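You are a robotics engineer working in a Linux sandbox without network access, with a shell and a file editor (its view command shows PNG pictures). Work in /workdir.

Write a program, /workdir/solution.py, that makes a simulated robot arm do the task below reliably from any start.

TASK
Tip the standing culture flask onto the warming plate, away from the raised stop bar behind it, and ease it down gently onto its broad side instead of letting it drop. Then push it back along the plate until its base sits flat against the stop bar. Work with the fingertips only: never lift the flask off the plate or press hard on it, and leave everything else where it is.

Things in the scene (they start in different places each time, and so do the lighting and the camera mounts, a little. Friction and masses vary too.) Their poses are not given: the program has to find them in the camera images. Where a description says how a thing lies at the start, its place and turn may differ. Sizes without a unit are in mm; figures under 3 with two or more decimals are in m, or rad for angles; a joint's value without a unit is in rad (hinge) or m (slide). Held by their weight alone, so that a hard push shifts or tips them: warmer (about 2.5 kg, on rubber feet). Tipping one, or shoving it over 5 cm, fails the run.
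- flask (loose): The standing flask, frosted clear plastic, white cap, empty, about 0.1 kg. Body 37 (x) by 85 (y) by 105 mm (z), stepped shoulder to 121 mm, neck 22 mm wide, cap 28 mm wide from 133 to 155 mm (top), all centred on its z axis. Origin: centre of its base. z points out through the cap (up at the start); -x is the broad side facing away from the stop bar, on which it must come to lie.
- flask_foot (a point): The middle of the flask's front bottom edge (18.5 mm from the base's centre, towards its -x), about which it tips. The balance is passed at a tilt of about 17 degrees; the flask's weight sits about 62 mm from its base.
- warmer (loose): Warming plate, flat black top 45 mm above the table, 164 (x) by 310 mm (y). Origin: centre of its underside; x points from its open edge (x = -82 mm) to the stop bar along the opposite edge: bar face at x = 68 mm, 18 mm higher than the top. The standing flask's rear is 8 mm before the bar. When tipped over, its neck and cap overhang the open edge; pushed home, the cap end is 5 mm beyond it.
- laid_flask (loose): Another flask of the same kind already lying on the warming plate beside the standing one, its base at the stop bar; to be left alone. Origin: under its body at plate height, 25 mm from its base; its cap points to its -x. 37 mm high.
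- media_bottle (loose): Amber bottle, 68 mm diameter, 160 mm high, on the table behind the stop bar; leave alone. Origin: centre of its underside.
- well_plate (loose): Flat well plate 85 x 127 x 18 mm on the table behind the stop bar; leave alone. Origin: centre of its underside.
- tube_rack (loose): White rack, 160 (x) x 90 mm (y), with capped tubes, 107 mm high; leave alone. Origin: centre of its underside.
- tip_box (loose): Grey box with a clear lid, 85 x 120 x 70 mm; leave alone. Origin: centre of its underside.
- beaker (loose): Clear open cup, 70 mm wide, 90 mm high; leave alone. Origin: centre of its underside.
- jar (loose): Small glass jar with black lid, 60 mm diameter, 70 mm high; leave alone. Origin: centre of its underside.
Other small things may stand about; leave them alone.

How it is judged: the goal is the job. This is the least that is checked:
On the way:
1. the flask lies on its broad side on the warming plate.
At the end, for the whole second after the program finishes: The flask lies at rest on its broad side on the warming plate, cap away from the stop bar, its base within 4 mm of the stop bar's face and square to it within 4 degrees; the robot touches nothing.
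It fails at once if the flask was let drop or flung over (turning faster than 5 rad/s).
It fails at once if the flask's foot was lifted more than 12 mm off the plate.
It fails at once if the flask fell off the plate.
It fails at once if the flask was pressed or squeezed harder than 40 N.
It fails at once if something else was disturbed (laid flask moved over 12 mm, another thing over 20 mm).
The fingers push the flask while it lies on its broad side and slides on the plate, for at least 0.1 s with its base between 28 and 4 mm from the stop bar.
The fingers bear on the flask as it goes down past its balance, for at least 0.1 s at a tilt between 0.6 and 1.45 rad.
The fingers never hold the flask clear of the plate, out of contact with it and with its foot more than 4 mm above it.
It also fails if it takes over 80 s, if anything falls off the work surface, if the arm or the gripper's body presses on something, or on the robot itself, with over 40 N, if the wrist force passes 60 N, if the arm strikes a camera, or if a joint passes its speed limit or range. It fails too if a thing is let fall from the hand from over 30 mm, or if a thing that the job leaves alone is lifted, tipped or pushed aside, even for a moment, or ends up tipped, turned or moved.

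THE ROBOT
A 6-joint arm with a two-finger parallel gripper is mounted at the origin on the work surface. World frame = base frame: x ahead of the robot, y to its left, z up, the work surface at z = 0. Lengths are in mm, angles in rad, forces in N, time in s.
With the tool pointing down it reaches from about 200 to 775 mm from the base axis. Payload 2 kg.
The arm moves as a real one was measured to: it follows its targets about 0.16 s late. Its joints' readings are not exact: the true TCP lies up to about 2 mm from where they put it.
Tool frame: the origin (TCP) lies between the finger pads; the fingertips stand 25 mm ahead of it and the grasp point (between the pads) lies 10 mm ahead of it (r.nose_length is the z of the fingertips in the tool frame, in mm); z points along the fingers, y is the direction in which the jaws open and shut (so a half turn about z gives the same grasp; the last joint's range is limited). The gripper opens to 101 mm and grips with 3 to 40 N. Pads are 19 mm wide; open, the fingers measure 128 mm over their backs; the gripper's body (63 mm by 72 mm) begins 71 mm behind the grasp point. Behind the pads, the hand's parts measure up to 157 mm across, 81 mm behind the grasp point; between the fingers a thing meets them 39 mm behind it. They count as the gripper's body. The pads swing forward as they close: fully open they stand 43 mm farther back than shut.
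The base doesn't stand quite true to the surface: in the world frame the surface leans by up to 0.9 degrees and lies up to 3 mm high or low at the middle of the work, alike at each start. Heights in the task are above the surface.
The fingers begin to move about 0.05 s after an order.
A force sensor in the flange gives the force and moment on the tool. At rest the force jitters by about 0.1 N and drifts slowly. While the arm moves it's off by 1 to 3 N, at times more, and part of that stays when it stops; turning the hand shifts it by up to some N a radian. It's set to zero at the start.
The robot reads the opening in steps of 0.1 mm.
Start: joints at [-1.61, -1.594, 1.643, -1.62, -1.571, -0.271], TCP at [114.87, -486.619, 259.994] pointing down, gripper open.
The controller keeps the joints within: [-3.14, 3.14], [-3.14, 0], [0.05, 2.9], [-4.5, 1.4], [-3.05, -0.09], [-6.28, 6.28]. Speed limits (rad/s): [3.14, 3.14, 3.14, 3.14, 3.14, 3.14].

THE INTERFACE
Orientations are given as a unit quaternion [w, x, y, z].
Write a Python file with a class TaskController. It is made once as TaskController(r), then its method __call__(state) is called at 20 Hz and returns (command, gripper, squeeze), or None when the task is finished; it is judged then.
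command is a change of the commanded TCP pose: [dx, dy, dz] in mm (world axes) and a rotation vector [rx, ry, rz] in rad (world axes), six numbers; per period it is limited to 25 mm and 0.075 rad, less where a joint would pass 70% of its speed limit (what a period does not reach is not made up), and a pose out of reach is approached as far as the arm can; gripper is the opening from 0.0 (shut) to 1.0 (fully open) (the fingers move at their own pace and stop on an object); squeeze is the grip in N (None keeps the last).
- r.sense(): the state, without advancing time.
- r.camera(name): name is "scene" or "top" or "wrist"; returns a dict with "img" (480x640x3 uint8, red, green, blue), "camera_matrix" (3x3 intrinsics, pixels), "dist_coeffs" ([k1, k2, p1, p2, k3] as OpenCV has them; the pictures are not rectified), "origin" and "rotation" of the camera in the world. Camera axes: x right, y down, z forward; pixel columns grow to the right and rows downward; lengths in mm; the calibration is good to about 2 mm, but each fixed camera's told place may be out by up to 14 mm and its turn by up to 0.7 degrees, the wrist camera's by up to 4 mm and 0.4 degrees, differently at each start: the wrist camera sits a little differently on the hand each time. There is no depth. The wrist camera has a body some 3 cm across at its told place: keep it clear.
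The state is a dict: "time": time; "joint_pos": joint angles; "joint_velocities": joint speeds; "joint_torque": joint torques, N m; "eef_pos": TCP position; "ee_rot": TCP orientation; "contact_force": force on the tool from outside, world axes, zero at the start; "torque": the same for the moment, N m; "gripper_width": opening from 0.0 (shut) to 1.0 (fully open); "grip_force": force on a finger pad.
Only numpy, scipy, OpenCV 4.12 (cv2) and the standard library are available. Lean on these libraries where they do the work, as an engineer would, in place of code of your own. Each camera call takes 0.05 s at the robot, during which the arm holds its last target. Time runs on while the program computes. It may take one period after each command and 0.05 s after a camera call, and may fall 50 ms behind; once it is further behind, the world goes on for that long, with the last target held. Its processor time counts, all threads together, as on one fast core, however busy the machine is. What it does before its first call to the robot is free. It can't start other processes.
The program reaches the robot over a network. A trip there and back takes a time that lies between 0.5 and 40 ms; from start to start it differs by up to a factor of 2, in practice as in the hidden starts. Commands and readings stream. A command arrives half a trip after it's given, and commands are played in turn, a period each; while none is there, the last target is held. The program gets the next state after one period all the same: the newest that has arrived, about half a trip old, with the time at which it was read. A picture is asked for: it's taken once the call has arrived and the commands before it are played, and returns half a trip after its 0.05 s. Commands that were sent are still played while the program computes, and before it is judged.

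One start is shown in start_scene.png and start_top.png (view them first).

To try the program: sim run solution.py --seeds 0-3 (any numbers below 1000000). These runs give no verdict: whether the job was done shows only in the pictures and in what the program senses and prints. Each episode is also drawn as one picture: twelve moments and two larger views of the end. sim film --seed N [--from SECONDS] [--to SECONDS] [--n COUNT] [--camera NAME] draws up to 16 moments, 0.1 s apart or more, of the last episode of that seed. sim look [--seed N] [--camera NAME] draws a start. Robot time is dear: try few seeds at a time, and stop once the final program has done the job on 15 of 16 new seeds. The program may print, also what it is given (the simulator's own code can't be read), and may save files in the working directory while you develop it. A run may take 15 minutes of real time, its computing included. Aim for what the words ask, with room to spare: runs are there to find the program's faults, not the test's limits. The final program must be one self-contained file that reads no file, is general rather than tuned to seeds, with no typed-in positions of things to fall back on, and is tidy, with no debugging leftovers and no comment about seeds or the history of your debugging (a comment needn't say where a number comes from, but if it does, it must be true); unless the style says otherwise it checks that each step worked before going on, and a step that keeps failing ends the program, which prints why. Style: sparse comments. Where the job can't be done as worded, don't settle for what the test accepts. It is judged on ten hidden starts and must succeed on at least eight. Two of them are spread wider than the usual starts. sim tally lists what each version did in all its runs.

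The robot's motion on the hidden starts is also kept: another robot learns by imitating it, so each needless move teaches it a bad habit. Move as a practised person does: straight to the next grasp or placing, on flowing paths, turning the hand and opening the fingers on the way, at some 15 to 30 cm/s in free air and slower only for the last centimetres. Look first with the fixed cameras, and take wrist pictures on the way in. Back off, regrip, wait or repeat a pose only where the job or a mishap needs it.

View /workdir/start_scene.png

View /workdir/start_top.png

```bash
cd /workdir; ls -la; sim --help; sim run --help; sim look --help; sim film --help; nproc; python3 -V
```

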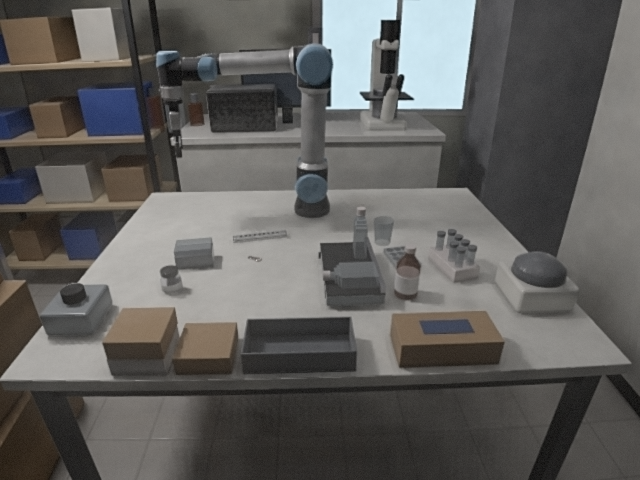

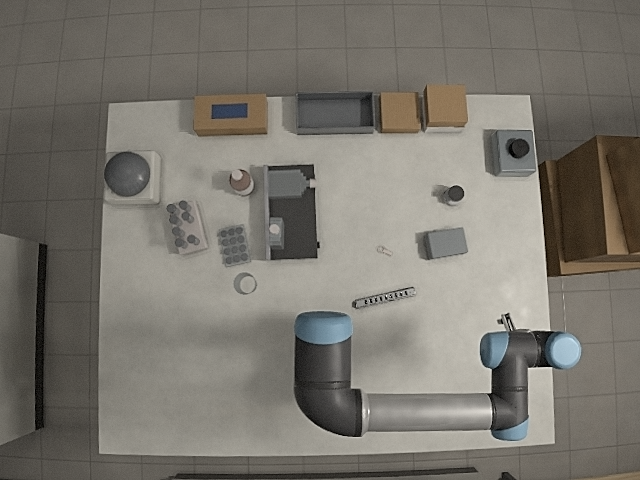

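```text
total 784
drwxr-xr-x  3 agent agent   4096 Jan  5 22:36 .
drwxr-xr-x 23 root  root    4096 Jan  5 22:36 ..
drwxr-xr-x  2 agent agent   4096 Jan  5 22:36 pics
-rw-r--r--  1 agent agent 383136 Jan  1  1970 start_scene.png
-rw-r--r--  1 agent agent 404943 Jan  1  1970 start_top.png
usage: sim [-h] {run,look,film,tally} ...

positional arguments:
  {run,look,film,tally}

options:
  -h, --help            show this help message and exit
usage: sim run [-h] [--seeds SEEDS] [--film] program

positional arguments:
  program

options:
  -h, --help     show this help message and exit
  --seeds SEEDS
  --film
usage: sim look [-h] [--seed SEED] [--camera CAMERA]

options:
  -h, --help       show this help message and exit
  --seed SEED
  --camera CAMERA
usage: sim film [-h] [--seed SEED] [--from START] [--to STOP] [--n N]
                [--camera CAMERA]

options:
  -h, --help       show this help message and exit
  --seed SEED
  --from START
  --to STOP
  --n N
  --camera CAMERA
4
Python 3.13.15
```

```bash
cd /workdir; mkdir -p data; cat > probe.py <<'E'
import numpy as np, pickle, time, os
class TaskController:
    def __init__(s,r):
        s.r=r
    def __call__(s,st):
        d={n:s.r.camera(n) for n in ("top","scene","wrist")}
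        d['st']=st
        k=int(abs(d['top']['origin'][0]*1e4))%100000
        print(k,st,s.r.nose_length,[a for a in dir(s.r) if a[0]!='_'])
        for n in ("top","scene","wrist"):
            print(n,{a:np.round(b,3).tolist() for a,b in d[n].items() if a!='img'})
        pickle.dump(d,open(f'data/p{k}.pkl','wb'))
        return None
E
time sim run probe.py --seeds 0-1; ls data pics; sim look --seed 2 --camera top; sim tally
```

```text
seed 0: ran (1.52 s)
  peaks (forces smoothed over 0.04 s; joint_speed as a share of its limit): {'wrist_N': 0.02, 'joint_speed': 0.0}
  printed:
    53709 {'time': 0.0, 'joint_pos': array([-1.610304, -1.5939  ,  1.643412, -1.6203  , -1.5708  , -0.271308]), 'joint_velocities': array([ 0.00105086, -0.00070796, -0.0014736 , -0.00204682, -0.00197771,
           -0.00029648]), 'joint_torque': array([-1.29675536e-01, -2.12091942e+01, -2.25324066e+01, -2.41957503e+00,
           -1.21451250e-03,  3.30713415e-03]), 'eef_pos': array([ 114.86845314, -486.61558379,  259.98796909]), 'ee_rot': array([-2.28215298e-06,  7.84133302e-01, -6.20592430e-01, -3.93684709e-06]), 'contact_force': array([0., 0., 0.]), 'torque': array([-4.18735953e-05, -5.89174864e-04,  3.56398003e-04]), 'grip_force': 0.0, 'gripper_width': 0.999375} 25.0 ['MotionError', 'camera', 'nose_length', 'sense']
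    top {'camera_matrix': [[494.083, 0.0, 315.698], [0.0, 494.083, 240.837], [0.0, 0.0, 1.0]], 'dist_coeffs': [-0.126, 0.0, 0.0, 0.0, 0.0], 'origin': [235.371, -4.132, 1594.013], 'rotation': [0.05, -0.701, 0.71, -0.046]}
    scene {'camera_matrix': [[432.166, 0.0, 316.31], [0.0, 432.166, 242.276], [0.0, 0.0, 1.0]], 'dist_coeffs': [-0.069, 0.0, 0.0, 0.0, 0.0], 'origin': [1664.47, -45.382, 763.876], 'rotation': [-0.37, 0.621, 0.6, -0.343]}
    wrist {'camera_matrix': [[365.883, 0.0, 325.08], [0.0, 365.883, 236.198], [0.0, 0.0, 1.0]], 'dist_coeffs': [-0.018, 0.0, 0.0, 0.0, 0.0], 'origin': [123.802, -579.013, 408.216], 'rotation': [-0.024, -0.113, 0.972, 0.204]}
seed 1: ran (1.51 s)
  peaks (forces smoothed over 0.04 s; joint_speed as a share of its limit): {'wrist_N': 0.02, 'joint_speed': 0.0}
  printed:
    79487 {'time': 0.0, 'joint_pos': array([-1.610304, -1.5939  ,  1.6434  , -1.6203  , -1.5708  , -0.271296]), 'joint_velocities': array([-0.00066466,  0.00050136, -0.00110771, -0.00111759,  0.00279603,
            0.0018681 ]), 'joint_torque': array([-1.27877602e-01, -2.12200663e+01, -2.25283031e+01, -2.41834375e+00,
            7.94735711e-03,  7.71157981e-03]), 'eef_pos': array([ 114.86829773, -486.61951547,  259.99386732]), 'ee_rot': array([ 2.56604867e-06,  7.84129578e-01, -6.20597135e-01, -4.02010043e-07]), 'contact_force': array([0., 0., 0.]), 'torque': array([0.00682887, 0.00455232, 0.00257319]), 'grip_force': 0.0, 'gripper_width': 0.999375} 25.0 ['MotionError', 'camera', 'nose_length', 'sense']
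    top {'camera_matrix': [[494.083, 0.0, 315.698], [0.0, 494.083, 240.837], [0.0, 0.0, 1.0]], 'dist_coeffs': [-0.126, 0.0, 0.0, 0.0, 0.0], 'origin': [207.949, 9.36, 1608.771], 'rotation': [0.056, -0.698, 0.713, -0.045]}
    scene {'camera_matrix': [[432.166, 0.0, 316.31], [0.0, 432.166, 242.276], [0.0, 0.0, 1.0]], 'dist_coeffs': [-0.069, 0.0, 0.0, 0.0, 0.0], 'origin': [1670.793, -64.146, 717.72], 'rotation': [-0.377, 0.623, 0.592, -0.344]}
    wrist {'camera_matrix': [[365.883, 0.0, 325.08], [0.0, 365.883, 236.198], [0.0, 0.0, 1.0]], 'dist_coeffs': [-0.018, 0.0, 0.0, 0.0, 0.0], 'origin': [123.803, -579.013, 408.214], 'rotation': [-0.024, -0.113, 0.972, 0.204]}
2 run
data:
p53709.pkl
p79487.pkl

pics:
picture: /workdir/pics/look_1.png
version 1, probe.py: 2 runs, on seeds 0-1; peak wrist force 0 N, highest fall 0 mm, largest shift of a thing to be left alone 0 mm
The program as it stands hasn't run.

real	0m2.839s
user	0m0.025s
sys	0m0.000s
```

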